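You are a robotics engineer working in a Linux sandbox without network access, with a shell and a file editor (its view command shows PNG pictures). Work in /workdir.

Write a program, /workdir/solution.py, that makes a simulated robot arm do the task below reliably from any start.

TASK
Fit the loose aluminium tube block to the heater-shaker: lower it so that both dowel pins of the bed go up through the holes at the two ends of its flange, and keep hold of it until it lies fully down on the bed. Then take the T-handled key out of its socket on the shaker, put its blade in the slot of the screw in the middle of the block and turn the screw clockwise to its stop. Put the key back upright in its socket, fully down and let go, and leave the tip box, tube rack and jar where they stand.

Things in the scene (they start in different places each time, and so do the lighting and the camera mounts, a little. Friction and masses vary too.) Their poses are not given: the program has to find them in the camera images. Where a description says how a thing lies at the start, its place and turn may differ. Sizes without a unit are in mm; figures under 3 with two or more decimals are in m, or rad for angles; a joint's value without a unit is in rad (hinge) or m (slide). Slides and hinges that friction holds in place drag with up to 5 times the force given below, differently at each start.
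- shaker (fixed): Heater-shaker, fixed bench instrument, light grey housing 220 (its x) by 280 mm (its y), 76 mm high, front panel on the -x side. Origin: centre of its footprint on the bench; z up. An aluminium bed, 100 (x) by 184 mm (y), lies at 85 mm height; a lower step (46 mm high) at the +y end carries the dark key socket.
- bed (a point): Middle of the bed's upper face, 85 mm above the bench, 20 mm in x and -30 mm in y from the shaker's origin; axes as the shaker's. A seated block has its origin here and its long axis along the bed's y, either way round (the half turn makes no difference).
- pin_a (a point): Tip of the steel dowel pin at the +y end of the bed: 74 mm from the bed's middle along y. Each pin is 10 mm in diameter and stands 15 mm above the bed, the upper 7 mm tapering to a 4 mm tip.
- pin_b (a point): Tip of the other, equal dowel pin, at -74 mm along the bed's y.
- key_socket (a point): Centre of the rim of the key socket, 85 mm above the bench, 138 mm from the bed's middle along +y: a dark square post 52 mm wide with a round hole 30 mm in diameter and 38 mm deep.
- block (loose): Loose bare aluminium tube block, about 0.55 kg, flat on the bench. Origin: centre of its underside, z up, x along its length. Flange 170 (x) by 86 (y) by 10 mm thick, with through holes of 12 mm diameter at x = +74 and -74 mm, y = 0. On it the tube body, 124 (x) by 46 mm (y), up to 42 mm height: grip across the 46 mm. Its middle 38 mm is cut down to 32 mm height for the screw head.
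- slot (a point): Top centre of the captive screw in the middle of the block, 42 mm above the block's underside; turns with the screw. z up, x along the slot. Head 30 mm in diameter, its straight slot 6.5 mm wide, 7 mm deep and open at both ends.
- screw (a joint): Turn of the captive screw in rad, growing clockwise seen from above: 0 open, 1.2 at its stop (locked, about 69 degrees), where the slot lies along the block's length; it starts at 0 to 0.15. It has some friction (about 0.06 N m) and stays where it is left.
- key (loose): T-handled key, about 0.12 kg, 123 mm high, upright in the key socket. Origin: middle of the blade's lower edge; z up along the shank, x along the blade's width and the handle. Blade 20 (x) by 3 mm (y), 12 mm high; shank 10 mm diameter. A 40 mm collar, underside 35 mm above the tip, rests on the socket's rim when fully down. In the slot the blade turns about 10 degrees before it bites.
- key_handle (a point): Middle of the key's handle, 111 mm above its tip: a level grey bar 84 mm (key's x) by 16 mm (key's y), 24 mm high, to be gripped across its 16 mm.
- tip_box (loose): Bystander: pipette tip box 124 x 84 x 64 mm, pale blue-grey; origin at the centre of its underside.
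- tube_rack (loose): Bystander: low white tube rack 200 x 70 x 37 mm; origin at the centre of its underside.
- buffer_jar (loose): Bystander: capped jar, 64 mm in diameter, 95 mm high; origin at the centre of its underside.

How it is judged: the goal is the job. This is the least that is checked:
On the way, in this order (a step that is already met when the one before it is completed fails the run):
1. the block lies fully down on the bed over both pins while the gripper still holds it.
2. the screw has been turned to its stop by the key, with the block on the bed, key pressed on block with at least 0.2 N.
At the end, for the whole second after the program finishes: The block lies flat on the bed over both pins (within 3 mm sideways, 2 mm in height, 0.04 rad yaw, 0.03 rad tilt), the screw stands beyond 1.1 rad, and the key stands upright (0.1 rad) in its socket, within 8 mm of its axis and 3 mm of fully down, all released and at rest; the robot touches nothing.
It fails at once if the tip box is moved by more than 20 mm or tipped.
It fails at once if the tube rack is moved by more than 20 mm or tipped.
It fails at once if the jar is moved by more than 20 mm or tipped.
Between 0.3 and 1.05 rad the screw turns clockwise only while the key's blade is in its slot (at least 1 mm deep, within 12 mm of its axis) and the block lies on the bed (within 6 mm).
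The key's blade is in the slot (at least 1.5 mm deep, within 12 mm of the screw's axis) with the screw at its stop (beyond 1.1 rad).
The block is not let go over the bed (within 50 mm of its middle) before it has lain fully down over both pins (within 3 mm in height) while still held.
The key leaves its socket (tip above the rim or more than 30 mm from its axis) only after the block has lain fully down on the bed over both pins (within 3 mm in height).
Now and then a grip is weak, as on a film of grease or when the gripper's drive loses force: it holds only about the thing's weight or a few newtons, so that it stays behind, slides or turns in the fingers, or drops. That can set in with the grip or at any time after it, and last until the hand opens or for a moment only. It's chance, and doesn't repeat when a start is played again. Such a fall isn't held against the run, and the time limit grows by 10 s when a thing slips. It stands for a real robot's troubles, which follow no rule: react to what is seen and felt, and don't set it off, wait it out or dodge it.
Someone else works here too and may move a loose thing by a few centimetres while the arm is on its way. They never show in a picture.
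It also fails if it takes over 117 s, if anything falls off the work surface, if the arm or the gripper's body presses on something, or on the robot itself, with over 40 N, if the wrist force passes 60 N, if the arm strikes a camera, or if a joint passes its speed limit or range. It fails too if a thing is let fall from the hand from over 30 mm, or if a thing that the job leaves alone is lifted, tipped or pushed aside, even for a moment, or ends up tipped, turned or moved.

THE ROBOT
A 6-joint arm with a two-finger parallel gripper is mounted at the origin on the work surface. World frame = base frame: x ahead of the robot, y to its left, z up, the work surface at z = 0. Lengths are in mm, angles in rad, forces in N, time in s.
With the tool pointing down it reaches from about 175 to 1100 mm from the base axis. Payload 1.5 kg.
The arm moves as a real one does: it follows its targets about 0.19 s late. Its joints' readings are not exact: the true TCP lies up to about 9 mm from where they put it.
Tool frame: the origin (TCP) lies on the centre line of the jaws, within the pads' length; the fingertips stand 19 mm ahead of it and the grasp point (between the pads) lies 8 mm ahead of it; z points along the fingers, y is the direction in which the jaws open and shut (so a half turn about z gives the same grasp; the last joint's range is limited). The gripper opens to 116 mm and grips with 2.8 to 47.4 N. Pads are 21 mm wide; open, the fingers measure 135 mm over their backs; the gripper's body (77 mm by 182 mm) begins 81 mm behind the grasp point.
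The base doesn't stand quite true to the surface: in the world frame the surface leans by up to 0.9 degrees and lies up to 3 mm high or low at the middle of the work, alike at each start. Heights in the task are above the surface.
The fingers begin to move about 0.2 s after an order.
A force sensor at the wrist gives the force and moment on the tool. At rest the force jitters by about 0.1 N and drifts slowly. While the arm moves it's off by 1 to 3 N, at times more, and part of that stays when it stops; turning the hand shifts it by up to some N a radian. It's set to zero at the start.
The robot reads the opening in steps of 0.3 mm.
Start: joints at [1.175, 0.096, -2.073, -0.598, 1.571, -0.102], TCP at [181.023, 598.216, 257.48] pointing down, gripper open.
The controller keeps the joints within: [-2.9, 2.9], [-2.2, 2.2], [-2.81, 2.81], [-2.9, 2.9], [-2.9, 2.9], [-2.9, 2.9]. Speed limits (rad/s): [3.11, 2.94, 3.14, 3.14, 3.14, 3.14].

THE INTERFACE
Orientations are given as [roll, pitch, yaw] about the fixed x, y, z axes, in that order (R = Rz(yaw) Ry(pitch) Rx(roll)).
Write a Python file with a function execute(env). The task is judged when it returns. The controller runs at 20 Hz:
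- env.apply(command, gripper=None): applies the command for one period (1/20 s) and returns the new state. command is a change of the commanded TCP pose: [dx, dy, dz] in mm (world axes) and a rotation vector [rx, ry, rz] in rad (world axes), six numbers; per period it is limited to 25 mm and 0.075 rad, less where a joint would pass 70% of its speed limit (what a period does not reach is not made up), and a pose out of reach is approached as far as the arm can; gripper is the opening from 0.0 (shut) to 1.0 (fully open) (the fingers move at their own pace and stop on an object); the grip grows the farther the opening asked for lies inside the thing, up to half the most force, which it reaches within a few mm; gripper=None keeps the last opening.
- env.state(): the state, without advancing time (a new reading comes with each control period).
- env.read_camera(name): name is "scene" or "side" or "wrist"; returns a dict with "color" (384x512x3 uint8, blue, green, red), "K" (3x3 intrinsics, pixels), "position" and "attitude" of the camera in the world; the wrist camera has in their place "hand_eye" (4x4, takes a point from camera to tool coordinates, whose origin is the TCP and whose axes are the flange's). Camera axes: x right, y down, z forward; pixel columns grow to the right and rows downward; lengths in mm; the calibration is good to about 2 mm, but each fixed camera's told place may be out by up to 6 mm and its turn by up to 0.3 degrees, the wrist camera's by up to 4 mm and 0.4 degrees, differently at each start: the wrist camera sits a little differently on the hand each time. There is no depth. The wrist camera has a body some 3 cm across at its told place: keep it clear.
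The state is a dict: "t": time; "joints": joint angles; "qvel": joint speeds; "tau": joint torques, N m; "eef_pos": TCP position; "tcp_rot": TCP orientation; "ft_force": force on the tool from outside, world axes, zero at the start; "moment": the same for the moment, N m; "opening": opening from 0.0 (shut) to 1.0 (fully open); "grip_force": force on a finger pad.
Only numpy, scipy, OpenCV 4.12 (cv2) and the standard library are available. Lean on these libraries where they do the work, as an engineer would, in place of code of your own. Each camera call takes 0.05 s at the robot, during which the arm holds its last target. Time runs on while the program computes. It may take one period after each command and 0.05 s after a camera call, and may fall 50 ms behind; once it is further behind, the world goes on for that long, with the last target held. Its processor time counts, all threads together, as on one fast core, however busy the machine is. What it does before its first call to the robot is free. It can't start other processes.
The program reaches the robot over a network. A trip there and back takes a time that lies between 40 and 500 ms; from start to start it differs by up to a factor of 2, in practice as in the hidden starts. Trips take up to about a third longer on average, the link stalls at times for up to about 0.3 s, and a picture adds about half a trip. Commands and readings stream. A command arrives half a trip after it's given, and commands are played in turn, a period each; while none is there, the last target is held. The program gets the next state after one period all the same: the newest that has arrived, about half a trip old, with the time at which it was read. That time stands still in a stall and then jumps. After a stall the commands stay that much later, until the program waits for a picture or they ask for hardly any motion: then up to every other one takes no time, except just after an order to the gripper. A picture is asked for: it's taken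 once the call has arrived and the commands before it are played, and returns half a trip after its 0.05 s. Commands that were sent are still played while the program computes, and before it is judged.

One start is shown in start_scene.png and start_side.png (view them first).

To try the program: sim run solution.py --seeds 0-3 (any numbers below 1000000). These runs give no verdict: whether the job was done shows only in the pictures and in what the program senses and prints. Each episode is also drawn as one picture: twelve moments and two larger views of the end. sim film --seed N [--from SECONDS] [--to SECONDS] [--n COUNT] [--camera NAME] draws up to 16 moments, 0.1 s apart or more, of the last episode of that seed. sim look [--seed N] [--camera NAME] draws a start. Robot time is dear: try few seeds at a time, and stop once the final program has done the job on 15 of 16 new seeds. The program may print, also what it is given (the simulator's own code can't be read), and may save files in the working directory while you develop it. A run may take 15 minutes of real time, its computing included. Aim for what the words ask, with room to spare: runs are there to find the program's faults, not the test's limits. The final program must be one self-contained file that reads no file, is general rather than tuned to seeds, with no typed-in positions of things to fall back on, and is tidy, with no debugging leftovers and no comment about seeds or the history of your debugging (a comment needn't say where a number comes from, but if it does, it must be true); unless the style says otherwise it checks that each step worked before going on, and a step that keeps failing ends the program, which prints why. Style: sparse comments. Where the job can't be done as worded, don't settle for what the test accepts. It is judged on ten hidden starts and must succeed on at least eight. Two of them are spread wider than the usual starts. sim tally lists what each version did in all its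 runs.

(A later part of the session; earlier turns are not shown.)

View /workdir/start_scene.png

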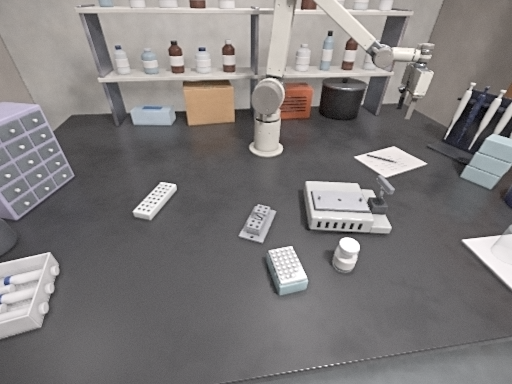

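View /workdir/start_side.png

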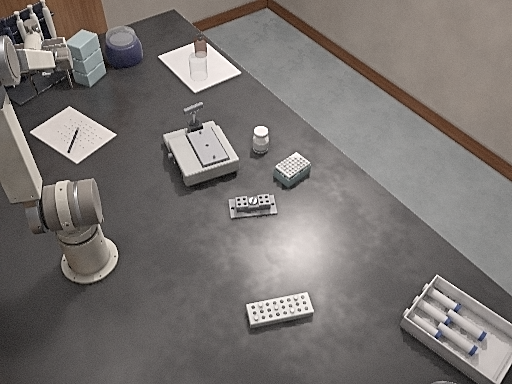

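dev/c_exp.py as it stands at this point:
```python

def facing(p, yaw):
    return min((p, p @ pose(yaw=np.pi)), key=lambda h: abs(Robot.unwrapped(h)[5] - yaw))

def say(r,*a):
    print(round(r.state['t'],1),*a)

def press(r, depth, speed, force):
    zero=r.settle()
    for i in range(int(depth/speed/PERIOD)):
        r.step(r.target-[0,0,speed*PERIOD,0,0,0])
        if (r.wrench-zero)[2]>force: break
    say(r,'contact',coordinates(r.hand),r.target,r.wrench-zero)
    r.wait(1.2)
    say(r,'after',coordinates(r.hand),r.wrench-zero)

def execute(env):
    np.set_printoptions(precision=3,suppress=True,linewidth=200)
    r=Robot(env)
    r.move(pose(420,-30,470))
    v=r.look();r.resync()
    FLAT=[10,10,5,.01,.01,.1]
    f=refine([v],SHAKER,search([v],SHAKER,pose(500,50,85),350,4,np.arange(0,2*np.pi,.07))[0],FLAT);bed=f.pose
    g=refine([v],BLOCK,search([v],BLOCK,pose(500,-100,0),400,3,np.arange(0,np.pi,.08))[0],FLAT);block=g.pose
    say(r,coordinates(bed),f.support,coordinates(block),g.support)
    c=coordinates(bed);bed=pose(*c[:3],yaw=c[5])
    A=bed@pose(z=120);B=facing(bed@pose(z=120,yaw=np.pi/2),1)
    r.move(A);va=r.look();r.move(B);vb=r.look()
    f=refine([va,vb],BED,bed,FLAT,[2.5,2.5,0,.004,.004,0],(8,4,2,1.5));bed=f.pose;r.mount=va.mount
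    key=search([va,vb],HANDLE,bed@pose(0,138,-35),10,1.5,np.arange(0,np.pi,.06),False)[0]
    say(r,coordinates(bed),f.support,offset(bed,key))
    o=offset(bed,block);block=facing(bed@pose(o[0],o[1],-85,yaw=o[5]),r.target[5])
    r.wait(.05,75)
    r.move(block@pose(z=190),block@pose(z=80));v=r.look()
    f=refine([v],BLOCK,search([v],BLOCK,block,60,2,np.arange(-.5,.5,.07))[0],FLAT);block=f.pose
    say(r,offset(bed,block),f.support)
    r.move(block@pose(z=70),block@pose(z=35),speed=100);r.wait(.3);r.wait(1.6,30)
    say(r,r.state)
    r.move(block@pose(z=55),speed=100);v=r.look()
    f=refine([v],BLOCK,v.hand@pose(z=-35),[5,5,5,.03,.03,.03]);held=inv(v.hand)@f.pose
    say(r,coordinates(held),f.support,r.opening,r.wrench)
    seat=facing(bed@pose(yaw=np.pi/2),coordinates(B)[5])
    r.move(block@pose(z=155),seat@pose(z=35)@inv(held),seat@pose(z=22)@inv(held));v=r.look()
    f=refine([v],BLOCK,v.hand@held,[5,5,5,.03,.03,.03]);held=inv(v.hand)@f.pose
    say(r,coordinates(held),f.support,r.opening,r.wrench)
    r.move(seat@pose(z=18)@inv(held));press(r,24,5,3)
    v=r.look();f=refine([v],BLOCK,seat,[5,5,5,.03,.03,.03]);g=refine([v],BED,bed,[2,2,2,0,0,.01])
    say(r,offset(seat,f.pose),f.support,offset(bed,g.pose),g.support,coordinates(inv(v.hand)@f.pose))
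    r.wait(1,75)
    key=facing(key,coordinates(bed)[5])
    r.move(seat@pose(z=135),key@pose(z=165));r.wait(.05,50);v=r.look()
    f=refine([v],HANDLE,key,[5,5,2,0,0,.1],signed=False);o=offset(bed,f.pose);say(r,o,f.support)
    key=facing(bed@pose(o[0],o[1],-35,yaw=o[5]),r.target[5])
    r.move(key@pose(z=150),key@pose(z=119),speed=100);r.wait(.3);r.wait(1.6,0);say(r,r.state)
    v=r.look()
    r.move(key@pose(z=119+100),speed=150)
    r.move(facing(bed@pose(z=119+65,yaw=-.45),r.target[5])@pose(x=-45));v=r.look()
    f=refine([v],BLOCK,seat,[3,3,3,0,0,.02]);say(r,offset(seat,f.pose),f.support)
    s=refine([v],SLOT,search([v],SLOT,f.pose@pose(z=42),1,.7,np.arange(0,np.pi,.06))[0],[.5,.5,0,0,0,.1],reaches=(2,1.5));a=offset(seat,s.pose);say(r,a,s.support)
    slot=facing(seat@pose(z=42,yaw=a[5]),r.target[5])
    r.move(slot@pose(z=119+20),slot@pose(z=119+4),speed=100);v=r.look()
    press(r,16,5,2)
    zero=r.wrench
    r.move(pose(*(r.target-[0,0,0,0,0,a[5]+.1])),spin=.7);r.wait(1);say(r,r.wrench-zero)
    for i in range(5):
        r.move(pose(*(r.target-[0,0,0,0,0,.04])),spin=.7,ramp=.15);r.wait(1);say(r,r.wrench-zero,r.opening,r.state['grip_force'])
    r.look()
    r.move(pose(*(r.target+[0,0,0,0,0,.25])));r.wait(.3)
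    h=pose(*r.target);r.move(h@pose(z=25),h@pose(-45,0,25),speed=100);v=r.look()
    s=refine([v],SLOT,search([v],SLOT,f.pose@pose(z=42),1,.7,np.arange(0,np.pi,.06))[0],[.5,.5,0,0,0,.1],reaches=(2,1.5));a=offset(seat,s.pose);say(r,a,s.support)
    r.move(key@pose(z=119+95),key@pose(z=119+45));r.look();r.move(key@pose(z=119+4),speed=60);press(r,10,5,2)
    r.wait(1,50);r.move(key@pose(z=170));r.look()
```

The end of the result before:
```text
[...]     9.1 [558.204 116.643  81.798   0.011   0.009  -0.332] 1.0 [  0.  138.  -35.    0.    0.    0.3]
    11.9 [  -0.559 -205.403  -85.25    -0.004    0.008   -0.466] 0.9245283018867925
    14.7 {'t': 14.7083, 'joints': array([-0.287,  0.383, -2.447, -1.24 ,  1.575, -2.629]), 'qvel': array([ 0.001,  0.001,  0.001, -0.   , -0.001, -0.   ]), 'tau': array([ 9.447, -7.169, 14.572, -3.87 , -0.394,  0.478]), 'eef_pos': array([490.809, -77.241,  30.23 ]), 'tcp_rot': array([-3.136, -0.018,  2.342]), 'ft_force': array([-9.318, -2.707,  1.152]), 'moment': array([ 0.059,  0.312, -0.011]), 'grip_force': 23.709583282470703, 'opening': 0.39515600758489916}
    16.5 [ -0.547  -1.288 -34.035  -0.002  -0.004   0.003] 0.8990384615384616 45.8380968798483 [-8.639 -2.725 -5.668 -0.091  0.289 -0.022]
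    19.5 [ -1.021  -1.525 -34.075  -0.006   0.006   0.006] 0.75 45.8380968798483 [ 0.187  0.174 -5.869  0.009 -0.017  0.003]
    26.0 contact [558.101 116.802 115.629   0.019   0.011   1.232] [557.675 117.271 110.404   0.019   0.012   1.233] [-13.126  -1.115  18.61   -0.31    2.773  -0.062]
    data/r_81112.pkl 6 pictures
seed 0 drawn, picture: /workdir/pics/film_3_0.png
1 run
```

```bash
cd /workdir; cat > dev/show.py <<'E'
import sys,pickle,cv2,numpy as np
np.set_printoptions(precision=3,suppress=True,linewidth=200)
log,sh=pickle.load(open(f'data/r_{sys.argv[1]}.pkl','rb'))
if len(sys.argv)>2:
    a,b=map(float,sys.argv[2:4]);k=int(sys.argv[4]) if len(sys.argv)>4 else 1;c=np.zeros(6)
    for i,(d,g,s) in enumerate(log):
        c+=d
        if a<=s['t']<=b and i%k==0: print('%.2f'%s['t'],c[[0,1,2,5]],s['eef_pos'],'%.3f'%s['tcp_rot'][2],s['ft_force'].round(1),s['moment'].round(2),'%.1f %.1f'%(s['opening']*116,s['grip_force']),g or '')
else:
    im=[s[1]['color'].copy() for s in sh]
    for i,s in enumerate(sh): cv2.putText(im[i],'%d t=%.1f'%(i,s[2]['t']),(5,370),0,.7,(0,0,255),2)
    while len(im)%4: im.append(im[0]*0)
    cv2.imwrite('m1.png',np.vstack([np.hstack(im[i:i+4]) for i in range(0,len(im),4)]))
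E
python3 dev/show.py 81112; python3 dev/show.py 81112 19 27 2
```

View /workdir/m1.png

```text
19.56 [ 376.901 -481.536 -120.831   -0.043] [557.832 116.59  137.92 ] 1.235 [ 0.4  0.2 -5.8] [-0.   -0.03 -0.01] 45.8 23.7 
19.66 [ 376.88  -481.488 -121.707   -0.043] [557.868 116.614 137.933] 1.235 [ 0.3  0.4 -5.8] [ 0.02 -0.04 -0.01] 45.8 23.7 
19.77 [ 376.859 -481.44  -122.583   -0.044] [557.92  116.616 137.962] 1.235 [ 0.4  0.3 -5.7] [ 0.01 -0.01 -0.01] 45.8 23.7 
19.87 [ 376.838 -481.391 -123.46    -0.045] [557.922 116.615 137.957] 1.235 [ 0.3  0.1 -5.7] [ 0.02 -0.02  0.  ] 45.8 23.7 
19.97 [ 376.838 -481.391 -123.46    -0.045] [557.934 116.618 137.957] 1.235 [ 0.4  0.2 -5.6] [ 0.03 -0.02 -0.  ] 45.8 23.7 
20.07 [ 376.838 -481.391 -123.46    -0.045] [558.005 116.634 137.918] 1.235 [ 0.4  0.3 -5.8] [ 0.02 -0.03 -0.  ] 45.8 23.7 
20.17 [ 376.838 -481.391 -123.46    -0.045] [558.202 117.036 137.559] 1.235 [ 0.3  0.  -5.5] [ 0.01 -0.03  0.  ] 45.8 23.7 
20.30 [ 376.838 -481.391 -123.46    -0.045] [558.457 117.577 136.771] 1.235 [ 0.2  0.1 -5.7] [-0.02 -0.02  0.01] 45.8 23.7 
20.40 [ 376.838 -481.391 -123.46    -0.045] [558.631 117.984 136.399] 1.235 [ 0.2 -0.2 -5.6] [-0.02 -0.02 -0.01] 45.8 23.7 
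20.50 [ 376.838 -481.391 -123.46    -0.045] [558.849 118.449 135.95 ] 1.235 [ 0.5 -0.2 -5.8] [-0.03 -0.04 -0.  ] 45.8 23.7 
20.60 [ 376.838 -481.391 -123.46    -0.045] [558.992 118.784 135.463] 1.235 [ 0.7  0.  -5.7] [-0.03 -0.02  0.01] 45.8 23.7 
20.70 [ 376.838 -481.391 -123.46    -0.045] [559.065 118.921 135.305] 1.235 [ 0.6  0.2 -5.9] [-0.03 -0.02 -0.01] 45.8 23.7 
20.75 [ 376.838 -481.391 -123.46    -0.045] [559.147 118.769 135.313] 1.235 [ 0.3  0.1 -5.7] [-0.02 -0.01 -0.02] 45.8 23.7 
20.85 [ 376.838 -481.391 -123.46    -0.045] [559.317 118.053 135.328] 1.233 [ 0.3 -0.2 -5.3] [-0.04 -0.02 -0.02] 45.8 23.7 
21.00 [ 376.838 -481.391 -123.46    -0.045] [559.503 117.261 135.319] 1.232 [ 0.   0.  -5.6] [-0.01 -0.02 -0.01] 45.8 23.7 
21.10 [ 376.838 -481.391 -123.46    -0.045] [559.534 117.03  135.334] 1.232 [ 0.6  0.2 -5.3] [-0.01 -0.05 -0.  ] 45.8 23.7 
21.20 [ 376.838 -481.391 -123.46    -0.045] [558.768 116.859 134.73 ] 1.231 [ 0.2  0.  -5.2] [-0.03  0.01  0.01] 45.8 23.7 
21.29 [ 376.838 -481.391 -123.46    -0.045] [558.171 116.888 134.265] 1.231 [ 0.2  0.5 -5.6] [-0.02 -0.    0.  ] 45.8 23.7 
21.39 [ 376.838 -481.391 -123.96    -0.045] [558.009 116.868 134.148] 1.231 [ 0.1  0.3 -5.3] [ 0.01 -0.02  0.01] 45.8 23.7 
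21.43 [ 376.838 -481.391 -124.46    -0.045] [558.006 116.863 134.144] 1.231 [ 0.2  0.4 -5.3] [-0.01 -0.   -0.01] 45.8 23.7 
21.52 [ 376.838 -481.391 -124.96    -0.045] [558.007 116.865 134.144] 1.231 [ 0.2  0.5 -5.4] [-0.01 -0.01  0.  ] 45.8 23.7 
21.69 [ 376.838 -481.391 -125.46    -0.045] [558.    116.853 134.144] 1.232 [ 0.2  0.4 -5.4] [-0.01 -0.01  0.  ] 45.8 23.7 
21.80 [ 376.838 -481.391 -125.96    -0.045] [557.998 116.858 134.128] 1.232 [ 0.3  0.3 -5.4] [ 0.   -0.02  0.  ] 45.8 23.7 
21.90 [ 376.838 -481.391 -126.46    -0.045] [558.031 116.862 134.167] 1.232 [ 0.2  0.4 -5.4] [-0.01 -0.02  0.  ] 45.8 23.7 
21.93 [ 376.838 -481.391 -126.96    -0.045] [558.01  116.875 134.137] 1.232 [ 0.2  0.3 -5.4] [-0.01 -0.    0.  ] 45.8 23.7 
22.02 [ 376.838 -481.391 -127.46    -0.045] [557.955 116.859 133.928] 1.232 [ 0.2  0.4 -5.5] [-0.01 -0.   -0.02] 45.8 23.7 
22.15 [ 376.838 -481.391 -127.96    -0.045] [557.832 116.846 133.075] 1.232 [ 0.3  0.3 -5.7] [-0.01 -0.03 -0.01] 45.8 23.7 
22.15 [ 376.838 -481.391 -128.46    -0.045] [557.832 116.846 133.075] 1.232 [ 0.3  0.3 -5.7] [-0.01 -0.03 -0.01] 45.8 23.7 
22.38 [ 376.838 -481.391 -128.96    -0.045] [557.686 116.853 131.831] 1.232 [ 0.3  0.5 -5.6] [-0.01 -0.03 -0.01] 45.8 23.7 
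22.44 [ 376.838 -481.391 -129.46    -0.045] [557.765 116.849 131.604] 1.232 [ 0.3  0.5 -5.6] [-0.02 -0.03 -0.  ] 45.8 23.7 
22.52 [ 376.838 -481.391 -129.96    -0.045] [557.882 116.853 131.324] 1.232 [ 0.4  0.4 -5.6] [-0.01 -0.03 -0.01] 45.8 23.7 
22.66 [ 376.838 -481.391 -130.46    -0.045] [557.963 116.859 130.977] 1.232 [ 0.3  0.2 -5.7] [-0.01 -0.03  0.01] 45.8 23.7 
22.76 [ 376.838 -481.391 -130.96    -0.045] [558.063 116.855 130.805] 1.232 [ 0.2  0.2 -5.6] [-0.   -0.02 -0.  ] 45.8 23.7 
22.87 [ 376.838 -481.391 -131.46    -0.045] [558.165 116.891 130.453] 1.232 [ 0.6  0.6 -5.6] [ 0.   -0.02 -0.02] 45.8 23.7 
22.98 [ 376.838 -481.391 -131.96    -0.045] [557.846 116.851 129.631] 1.232 [-0.1  0.1 -5.7] [-0.   -0.01 -0.01] 45.8 23.7 
23.08 [ 376.838 -481.391 -132.46    -0.045] [557.471 116.82  128.831] 1.232 [ 0.1 -0.2 -5.5] [-0.02 -0.01  0.  ] 45.8 23.7 
23.18 [ 376.838 -481.391 -132.96    -0.045] [557.598 116.82  128.43 ] 1.232 [ 0.  -0.  -5.8] [-0.02 -0.01 -0.01] 45.8 23.7 
23.28 [ 376.838 -481.391 -133.46    -0.045] [557.708 116.848 128.011] 1.232 [-0.  -0.1 -5.6] [-0.03 -0.01 -0.  ] 45.8 23.7 
23.32 [ 376.838 -481.391 -133.96    -0.045] [557.728 116.841 127.831] 1.232 [ 0.2  0.2 -5.6] [ 0.   -0.02  0.01] 45.8 23.7 
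23.43 [ 376.838 -481.391 -134.46    -0.045] [557.893 116.841 127.463] 1.232 [ 0.3  0.1 -5.5] [-0.02 -0.02 -0.  ] 45.8 23.7 
23.60 [ 376.838 -481.391 -134.96    -0.045] [558.07  116.862 126.705] 1.232 [ 0.5 -0.  -5.6] [-0.04 -0.03 -0.  ] 45.8 23.7 
23.69 [ 376.838 -481.391 -135.46    -0.045] [558.171 116.878 126.335] 1.232 [-0.3 -0.3 -5.4] [-0.02  0.   -0.01] 45.8 23.7 
23.79 [ 376.838 -481.391 -135.96    -0.045] [558.117 116.863 125.79 ] 1.232 [ 0.4  0.1 -5.4] [-0.01 -0.03  0.01] 45.8 23.7 
23.90 [ 376.838 -481.391 -136.46    -0.045] [557.562 116.82  124.825] 1.232 [ 0.3  0.1 -5.9] [-0.02 -0.    0.01] 45.8 23.7 
23.98 [ 376.838 -481.391 -136.96    -0.045] [557.551 116.842 124.445] 1.232 [ 0.2 -0.  -6. ] [-0.01 -0.    0.  ] 45.8 23.7 
24.02 [ 376.838 -481.391 -137.46    -0.045] [557.619 116.831 124.248] 1.232 [ 0.2  0.3 -6. ] [-0.02 -0.02 -0.01] 45.8 23.7 
24.06 [ 376.838 -481.391 -137.96    -0.045] [557.652 116.827 124.097] 1.232 [ 0.3  0.1 -6.2] [-0.02 -0.02 -0.  ] 45.8 23.7 
24.29 [ 376.838 -481.391 -138.46    -0.045] [557.891 116.847 123.125] 1.232 [ 0.6 -0.1 -5.8] [-0.03 -0.03 -0.  ] 45.8 23.7 
24.38 [ 376.838 -481.391 -138.96    -0.045] [557.974 116.864 122.754] 1.232 [ 0.5 -0.1 -5.6] [-0.02 -0.04 -0.01] 45.8 23.7 
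24.48 [ 376.838 -481.391 -139.46    -0.045] [558.083 116.874 122.338] 1.232 [ 0.1 -0.2 -5.5] [-0.01 -0.02 -0.01] 45.8 23.7 
24.58 [ 376.838 -481.391 -139.96    -0.045] [558.175 116.883 121.876] 1.232 [ 0.4  0.2 -5.4] [-0.01 -0.01 -0.  ] 45.8 23.7 
24.66 [ 376.838 -481.391 -140.46    -0.045] [558.068 116.868 121.535] 1.232 [ 0.2  0.5 -5.3] [-0.   -0.01 -0.  ] 45.8 23.7 
24.76 [ 376.838 -481.391 -140.96    -0.045] [557.573 116.84  120.777] 1.232 [-0.   0.4 -5.7] [ 0.   -0.09  0.02] 45.8 23.7 
24.89 [ 376.838 -481.391 -141.46    -0.045] [557.643 116.831 120.192] 1.232 [-0.1  0.3 -5.7] [-0.01 -0.    0.01] 45.8 23.7 
24.99 [ 376.838 -481.391 -141.96    -0.045] [557.74  116.85  119.749] 1.232 [-0.  -0.1 -5.7] [-0.02 -0.02 -0.01] 45.8 23.7 
25.07 [ 376.838 -481.391 -142.46    -0.045] [557.838 116.841 119.409] 1.232 [ 0.2  0.1 -5.7] [ 0.   -0.01  0.01] 45.8 23.7 
25.20 [ 376.838 -481.391 -142.96    -0.045] [557.967 116.865 118.872] 1.232 [ 0.1  0.1 -5.7] [-0.01 -0.01  0.  ] 45.8 23.7 
25.30 [ 376.838 -481.391 -143.46    -0.045] [558.042 116.87  118.428] 1.232 [ 0.1  0.  -5.6] [-0.01 -0.02 -0.  ] 45.8 23.7 
25.39 [ 376.838 -481.391 -143.96    -0.045] [558.138 116.881 118.046] 1.232 [ 0.3  0.1 -5.7] [-0.03 -0.02 -0.  ] 45.8 23.7 
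25.49 [ 376.838 -481.391 -144.46    -0.045] [557.995 116.851 117.449] 1.232 [ 0.6  0.3 -5.4] [-0.01 -0.03  0.  ] 45.8 23.7 
25.56 [ 376.838 -481.391 -144.96    -0.045] [557.619 116.834 116.846] 1.232 [ 0.1  0.1 -5.7] [-0.01 -0.02  0.02] 45.8 23.7 
25.66 [ 376.838 -481.391 -145.46    -0.045] [557.638 116.754 116.359] 1.232 [ 0.4  0.1 -5.5] [-0.03 -0.05 -0.  ] 45.8 23.7 
25.73 [ 376.838 -481.391 -145.96    -0.045] [557.712 116.757 116.078] 1.232 [-0.4  0.7 -4.2] [ 0.06  0.07 -0.02] 45.8 23.7 
25.78 [ 376.838 -481.391 -146.46    -0.045] [557.772 116.773 115.854] 1.231 [-0.8  1.3 -3.1] [ 0.08  0.21 -0.07] 45.8 23.7 
25.98 [ 376.838 -481.391 -146.96    -0.045] [558.101 116.802 115.629] 1.231 [-12.9  -0.6  13. ] [-0.33  2.77 -0.06] 45.8 23.7 
26.10 [ 376.838 -481.391 -146.96    -0.045] [558.23  116.817 115.589] 1.232 [-19.   -1.9  21.6] [-0.48  4.21  0.01] 45.8 23.7 
26.18 [ 376.838 -481.391 -146.96    -0.045] [558.357 116.806 115.574] 1.232 [-23.8  -2.7  27.8] [-0.54  5.36  0.11] 45.8 23.7
```

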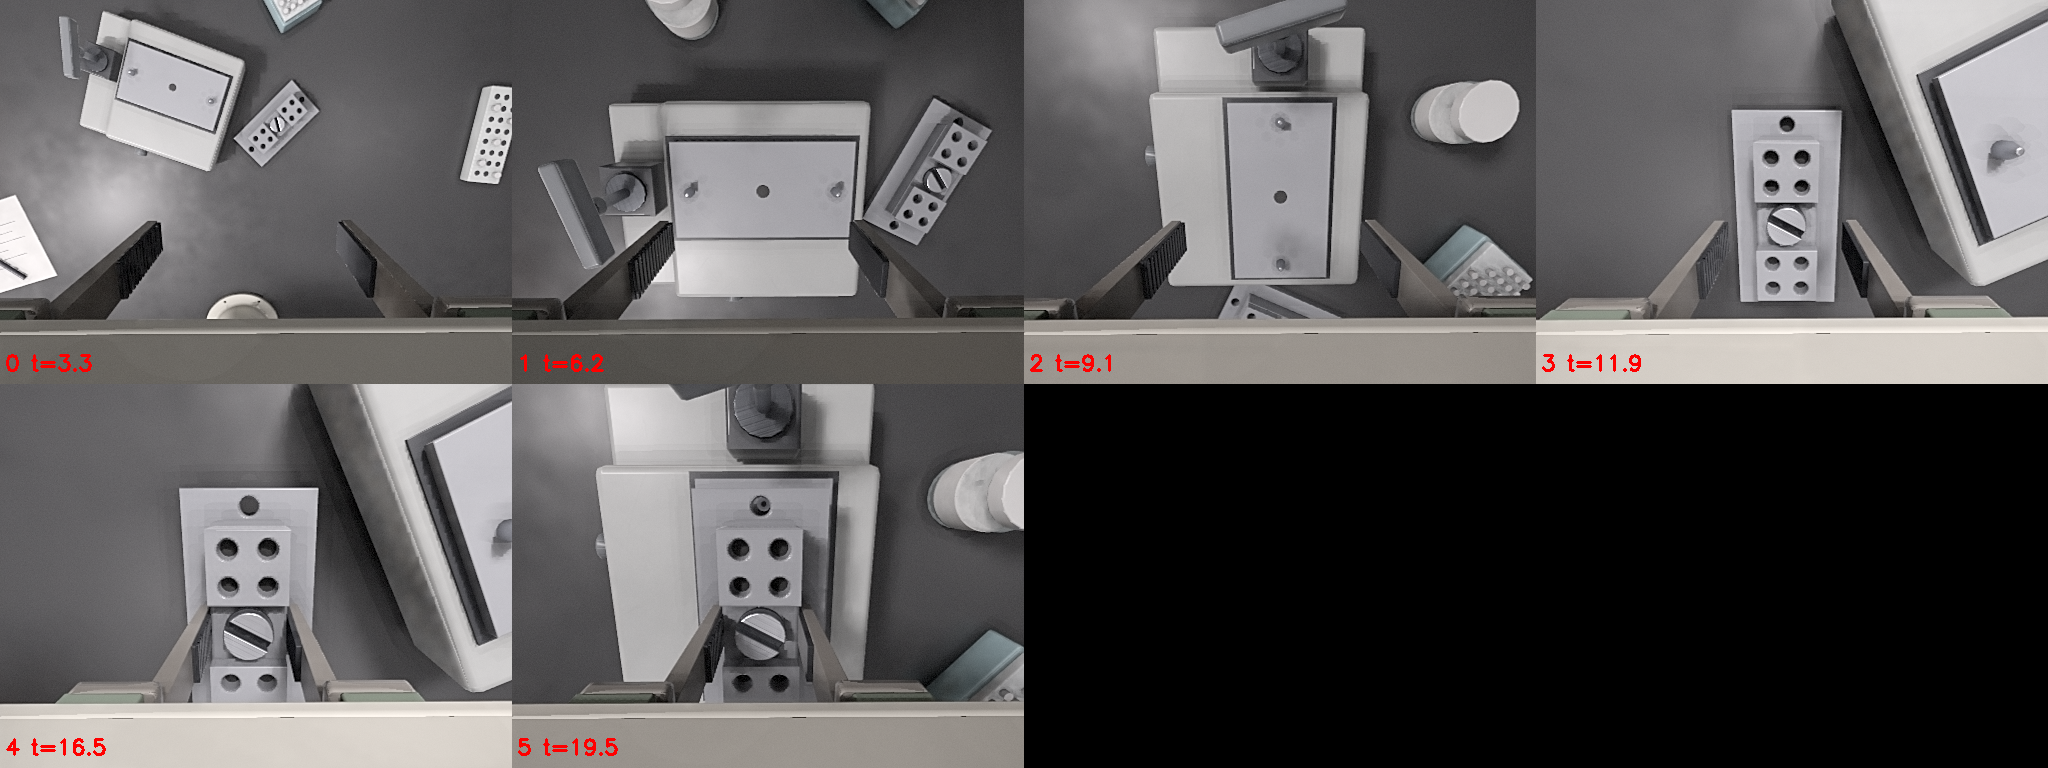

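```bash
cd /workdir; python3 dev/show.py 81112 12.5 16 2 | cut -c1-170
python3 - <<'E'
s=open('dev/c_exp.py').read()
s=s.replace("""    r.move(seat@pose(z=18)@inv(held));press(r,24,5,3)
""","""    r.move(seat@pose(z=4)@inv(held),speed=10);r.wait(1)
    w=r.opening
    for d in (5,4,3,2.5,2,1.5,1.2,1,.8,.6,.4):
        r.wait(1.2,w-d);say(r,d,r.opening,r.state['grip_force'],r.wrench)
        if r.state['grip_force']<9: break
    press(r,10,3,3)
    r.wait(1,30)
""")
s=s.replace("""    press(r,16,5,2)
""","""    w=r.opening
    for d in (3,2,1.5,1,.8,.6,.4):
        r.wait(1.2,w-d);say(r,d,r.opening,r.state['grip_force'],r.wrench)
        if r.state['grip_force']<6: break
    press(r,16,4,2)
    r.wait(1,0);light=w-d
""")
s=s.replace("speed=60);press(r,10,5,2)","speed=60);r.wait(1,light);press(r,10,4,2)")
s=s.replace("""    r.wait(1.2)
    say(r,'after',coordinates(r.hand),r.wrench-zero)""","""    r.wait(1.2)
    say(r,'after',coordinates(r.hand),r.wrench-zero)
    r.move(pose(*(r.target+[0,0,.15,0,0,0])));r.wait(1)
    say(r,'eased',coordinates(r.hand),r.wrench-zero)""")
open('dev/c_exp.py','w').write(s)
E
cat dev/a_vision.py dev/b_robot.py dev/c_exp.py dev/z_rec.py > dev/exp.py; sim run dev/exp.py --seeds 1
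```

```text
12.51 [ 309.902 -675.504 -215.701    1.065] [487.772 -76.511  75.369] 2.344 [-8.3 -2.6 -0.3] [-0.09  0.3  -0.01] 75.0 0.0 
12.61 [ 309.797 -675.446 -221.811    1.065] [487.563 -76.454  74.201] 2.344 [-8.5 -2.4  0. ] [-0.07  0.3  -0.02] 75.0 0.0 
12.71 [ 309.731 -675.409 -225.699    1.065] [486.973 -76.283  70.964] 2.344 [-8.5 -3.3  0.3] [-0.1   0.29 -0.01] 75.0 0.0 
12.78 [ 309.702 -675.393 -227.365    1.065] [486.374 -76.101  67.348] 2.344 [-8.8 -2.6  0.2] [-0.1   0.29  0.  ] 75.0 0.0 
12.88 [ 309.702 -675.393 -227.365    1.065] [486.089 -76.236  61.415] 2.343 [-9.2 -2.7  0.2] [-0.1   0.31 -0.01] 75.0 0.0 
12.96 [ 309.702 -675.393 -227.365    1.065] [487.372 -76.851  56.476] 2.342 [-8.3 -3.3  0.5] [-0.11  0.29 -0.01] 75.0 0.0 
13.06 [ 309.702 -675.393 -227.365    1.065] [489.16  -77.587  49.443] 2.341 [-8.2 -2.8  0.3] [-0.09  0.29 -0.02] 75.0 0.0 
13.17 [ 309.702 -675.393 -227.365    1.065] [489.755 -77.863  41.972] 2.341 [-8.9 -2.9  0.1] [-0.1   0.3  -0.02] 75.0 0.0 
13.26 [ 309.702 -675.393 -227.365    1.065] [489.845 -77.939  37.291] 2.341 [-8.8 -2.9 -0.4] [-0.1   0.31 -0.  ] 75.0 0.0 
13.32 [ 309.702 -675.393 -227.365    1.065] [489.977 -78.003  34.93 ] 2.340 [-8.7 -3.3 -0.1] [-0.1   0.3  -0.01] 75.0 0.0 
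13.42 [ 309.702 -675.393 -227.365    1.065] [490.158 -78.078  31.913] 2.340 [-8.8 -2.4 -0.1] [-0.09  0.31 -0.  ] 75.0 0.0 
13.57 [ 309.702 -675.393 -227.365    1.065] [490.437 -78.18   30.43 ] 2.340 [-8.8 -2.8 -0.2] [-0.1   0.32 -0.03] 75.0 0.0 
13.71 [ 309.702 -675.393 -227.365    1.065] [490.779 -77.94   30.535] 2.341 [-8.7 -3.  -0.2] [-0.1   0.29 -0.01] 75.0 0.0 
13.79 [ 309.702 -675.393 -227.365    1.065] [490.85  -77.582  30.515] 2.342 [-8.6 -3.1 -0.1] [-0.09  0.29 -0.02] 74.4 0.0 
13.89 [ 309.702 -675.393 -227.365    1.065] [490.839 -77.319  30.39 ] 2.342 [-8.5 -2.7 -0.1] [-0.1   0.3  -0.01] 64.8 0.0 
14.00 [ 309.702 -675.393 -227.365    1.065] [490.811 -77.19   30.266] 2.342 [-8.7 -2.6  0.1] [-0.1   0.3  -0.02] 51.2 0.0 
14.10 [ 309.702 -675.393 -227.365    1.065] [490.829 -77.229  30.245] 2.342 [-8.7 -2.8  0. ] [ 0.03  0.16 -0.02] 45.8 23.7 
14.20 [ 309.702 -675.393 -227.365    1.065] [490.793 -77.226  30.226] 2.342 [-9.3 -2.6  1.1] [ 0.09  0.31 -0.01] 45.8 23.7 
14.29 [ 309.702 -675.393 -227.365    1.065] [490.832 -77.241  30.253] 2.342 [-9.4 -2.6  1.1] [ 0.09  0.31 -0.02] 45.8 23.7 
14.39 [ 309.702 -675.393 -227.365    1.065] [490.811 -77.242  30.244] 2.342 [-9.4 -2.6  1.1] [ 0.09  0.31 -0.03] 45.8 23.7 
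14.50 [ 309.702 -675.393 -227.365    1.065] [490.822 -77.235  30.235] 2.342 [-9.4 -2.6  1.1] [ 0.08  0.3  -0.02] 45.8 23.7 
14.60 [ 309.702 -675.393 -227.365    1.065] [490.802 -77.239  30.228] 2.342 [-9.3 -2.6  1.2] [ 0.09  0.3  -0.02] 45.8 23.7 
14.71 [ 309.702 -675.393 -227.365    1.065] [490.809 -77.241  30.23 ] 2.342 [-9.3 -2.7  1.2] [ 0.06  0.31 -0.01] 45.8 23.7 
14.80 [ 309.748 -675.418 -224.699    1.065] [490.81  -77.243  30.236] 2.342 [-9.4 -2.8  1.1] [ 0.06  0.31 -0.02] 45.8 23.7 
14.90 [ 309.816 -675.456 -220.7      1.065] [490.814 -77.249  30.234] 2.342 [-9.4 -2.7  1.2] [ 0.09  0.32 -0.01] 45.8 23.7 
14.97 [ 309.892 -675.499 -216.256    1.065] [490.823 -77.251  30.253] 2.342 [-9.4 -2.7  1.1] [ 0.08  0.31 -0.01] 45.8 23.7 
15.07 [ 309.969 -675.541 -211.812    1.065] [490.827 -77.234  30.251] 2.342 [-9.4 -2.7  1.2] [ 0.08  0.32 -0.01] 45.8 23.7 
15.17 [ 310.022 -675.57  -208.702    1.065] [490.833 -77.233  30.248] 2.342 [-9.4 -2.7  1.2] [ 0.08  0.31 -0.01] 45.8 23.7 
15.27 [ 310.045 -675.583 -207.369    1.065] [490.818 -77.234  30.244] 2.342 [-9.3 -2.7  1.2] [ 0.08  0.32 -0.01] 45.8 23.7 
15.40 [ 310.045 -675.583 -207.369    1.065] [490.799 -77.228  30.234] 2.342 [-9.4 -2.7  1.1] [ 0.07  0.31 -0.02] 45.8 23.7 
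15.51 [ 310.045 -675.583 -207.369    1.065] [490.033 -77.024  30.432] 2.342 [-8.9 -3.1 -5.7] [-0.11  0.23 -0.01] 45.8 23.7 
15.61 [ 310.045 -675.583 -207.369    1.065] [489.937 -76.998  33.647] 2.342 [-8.  -2.9 -5.8] [-0.09  0.29 -0.01] 45.8 23.7 
15.68 [ 310.045 -675.583 -207.369    1.065] [490.807 -77.248  36.987] 2.342 [-7.6 -2.9 -6. ] [-0.08  0.26 -0.01] 45.8 23.7 
seed 1: ran (99.32 s, 0.25 s of it while the program computed)
  peaks (forces smoothed over 0.04 s; joint_speed as a share of its limit): {'wrist_N': 37.46, 'joint_speed': 0.45}
  printed:
    3.2 [563.539 187.876  83.469   0.009   0.001   0.316] 0.7474916387959866 [ 564.51  -275.522   -5.401    0.006    0.013    2.786] 0.9606060606060606
    8.5 [562.284 186.126  83.122   0.003   0.01    0.32 ] 0.8559782608695652 [ -3.    129.    -35.      0.      0.     -0.142]
    12.0 [-140.759 -437.642  -87.235    0.006   -0.006   -0.676] 0.89937106918239
    14.7 {'t': 14.7083, 'joints': array([-0.555,  0.529, -2.149, -1.096,  1.577, -0.198]), 'qvel': array([ 0.001,  0.001,  0.001,  0.   , -0.   ,  0.   ]), 'tau': array([ -5.553, -17.686,  18.631,  -4.174,   0.527,   0.451]), 'eef_pos': array([ 565.462, -274.047,   28.973]), 'tcp_rot': array([-3.133,  0.011, -0.357]), 'ft_force': array([-9.134,  2.293, -2.179]), 'moment': array([-0.058,  0.25 , -0.083]), 'grip_force': 23.689565062522888, 'opening': 0.39515600758489916}
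    16.2 [  1.881   4.467 -33.692   0.005  -0.001  -0.002] 0.7971698113207547 45.8380968798483 [-8.69   1.667 -6.389  0.014  0.083 -0.063]
    19.6 [  1.739   4.008 -33.566  -0.007   0.013   0.004] 0.7584541062801933 45.8380968798483 [ 2.102  2.922 -6.22  -0.011 -0.01  -0.026]
    24.0 5 45.8380968798483 23.825582563877106 [-5.95   1.628 36.725 -0.464  2.065 -0.014]
    25.2 4 45.8380968798483 23.825468122959137 [-5.938  1.577 36.599 -0.488  2.081 -0.009]
    26.4 3 45.8380968798483 23.825028240680695 [-5.99   1.485 36.631 -0.465  2.083 -0.005]
    27.6 2.5 45.8380968798483 23.825531601905823 [-5.84   1.482 36.599 -0.466  2.079 -0.005]
    28.8 2 45.8380968798483 23.71680647134781 [ 1.519  3.006  9.597 -0.057  0.279  0.079]
    30.0 1.5 45.8380968798483 23.717156052589417 [ 1.413  3.048  9.552 -0.061  0.282  0.057]
    31.2 1.2 45.8380968798483 23.71683418750763 [ 1.485  3.168  9.515 -0.069  0.277  0.071]
    32.4 1 45.8380968798483 23.7166965007782 [ 1.382  3.091  9.613 -0.05   0.285  0.069]
    33.6 0.8 45.8380968798483 23.716327250003815 [ 1.265  3.042  9.646 -0.06   0.275  0.074]
    34.8 0.6 45.8380968798483 23.716349601745605 [ 1.449  3.111  9.583 -0.054  0.272  0.061]
    36.0 0.4 45.8380968798483 19.638334214687347 [ 1.268  2.948  9.679 -0.065  0.303  0.071]
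    39.7 contact [575.82  187.915 128.059   0.018  -0.001   1.889] [567.391 185.269 118.329   0.013   0.021   1.887] [-2.397 -0.534  6.393 -0.122  0.605  0.003]
    41.0 after [576.562 188.075 127.841   0.018  -0.003   1.889] [-5.428 -1.196 19.219 -0.194  1.314 -0.021]
    42.3 eased [576.519 188.083 127.816   0.018  -0.003   1.889] [-5.325 -1.061 19.366 -0.193  1.307 -0.039]
    44.4 [ 0.344 -4.781  4.804 -0.023 -0.018  0.023] 0.16822429906542055 [ 0.42  -0.696  0.19   0.     0.    -0.002] 0.48469387755102045 [  2.267   9.684 -39.934  -0.006  -0.007   0.024]
    48.9 [ -2.999 130.907 -34.306   0.      0.     -0.22 ] 0.20833333333333334
    51.7 {'t': 51.7333, 'joints': array([ 0.427,  0.201, -2.183, -0.805,  1.578,  0.328]), 'qvel': array([ 0.   ,  0.   , -0.   , -0.   ,  0.   , -0.001]), 'tau': array([ 9.479, -7.158,  7.551, -3.792, -0.352,  0.435]), 'eef_pos': array([519.231, 308.47 , 167.976]), 'tcp_rot': array([-3.138,  0.01 ,  0.099]), 'ft_force': array([-6.331,  0.036, -0.759]), 'moment': array([-0.008,  0.027, -0.022]), 'grip_force': 23.680354356765747, 'opening': 0.1365971384244096}
    55.5 [-1.341  1.937  9.384  0.    -0.    -0.002] 0.2727272727272727
    55.5 [-2.196  2.698 51.384  0.    -0.     1.211] 0.2
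    58.7 3 15.845268057231513 23.680248856544495 [-6.896  0.491 -1.005  0.001  0.033 -0.023]
    59.9 2 15.845268057231513 23.680210411548615 [-6.863  0.544 -0.976  0.001  0.033 -0.002]
    61.1 1.5 15.845268057231513 23.68044823408127 [-6.94   0.548 -1.078 -0.     0.01  -0.022]
    62.2 1 15.845268057231513 23.680046796798706 [-6.925  0.46  -1.071  0.015  0.026 -0.031]
    63.5 0.8 15.845268057231513 23.680309653282166 [-6.874  0.495 -1.035 -0.012  0.027 -0.046]
    64.7 0.6 15.845268057231513 23.680357933044434 [-6.947  0.374 -1.104 -0.004  0.025 -0.044]
    65.8 0.4 15.845268057231513 19.643963277339935 [-6.831  0.482 -1.07  -0.002  0.031 -0.022]
    69.9 contact [564.34  184.702 234.381   0.004   0.011  -0.041] [564.01  185.589 232.112   0.003   0.01   -0.04 ] [-1.763 -0.522  0.465 -0.067  0.341  0.007]
    71.1 after [564.155 185.226 232.263   0.003   0.011  -0.04 ] [-1.073 -0.6   -0.007 -0.109  0.318  0.016]
    72.5 eased [564.164 185.239 232.273   0.003   0.011  -0.04 ] [-1.093 -0.618  0.007 -0.089  0.301  0.011]
    76.7 [-0.548  7.135 -0.362  0.123 -0.297 -0.112]
    77.9 [-1.018  7.398 -0.133  0.128 -0.298 -0.129] 15.845268057231513 23.680713772773743
    79.0 [-0.634  7.955 -0.234  0.127 -0.303 -0.121] 15.845268057231513 23.68039906024933
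    80.2 [-0.663  8.09  -0.134  0.13  -0.302 -0.133] 15.845268057231513 23.680368661880493
    81.4 [-0.628  8.292 -0.211  0.133 -0.299 -0.133] 15.845268057231513 23.680233657360077
    82.5 [-0.403  8.297 -0.212  0.138 -0.297 -0.141] 15.845268057231513 23.680188953876495
    86.4 [-1.34   2.637 51.384  0.    -0.     1.498] 0.0
    92.7 contact [519.397 308.817 167.964   0.004   0.01    0.099] [519.183 309.156 165.379   0.003   0.01    0.1  ] [-1.175 -0.64   2.8   -0.086  0.279 -0.011]
    94.0 after [520.79  309.482 167.991   0.006   0.005   0.099] [-7.375 -3.056 17.302 -0.736  1.74  -0.05 ]
    95.4 eased [520.797 309.467 167.984   0.006   0.005   0.099] [-7.393 -3.044 17.265 -0.752  1.727 -0.031]
    data/r_78479.pkl 16 pictures
seed 1 drawn, picture: /workdir/pics/film_4_1.png
1 run
```

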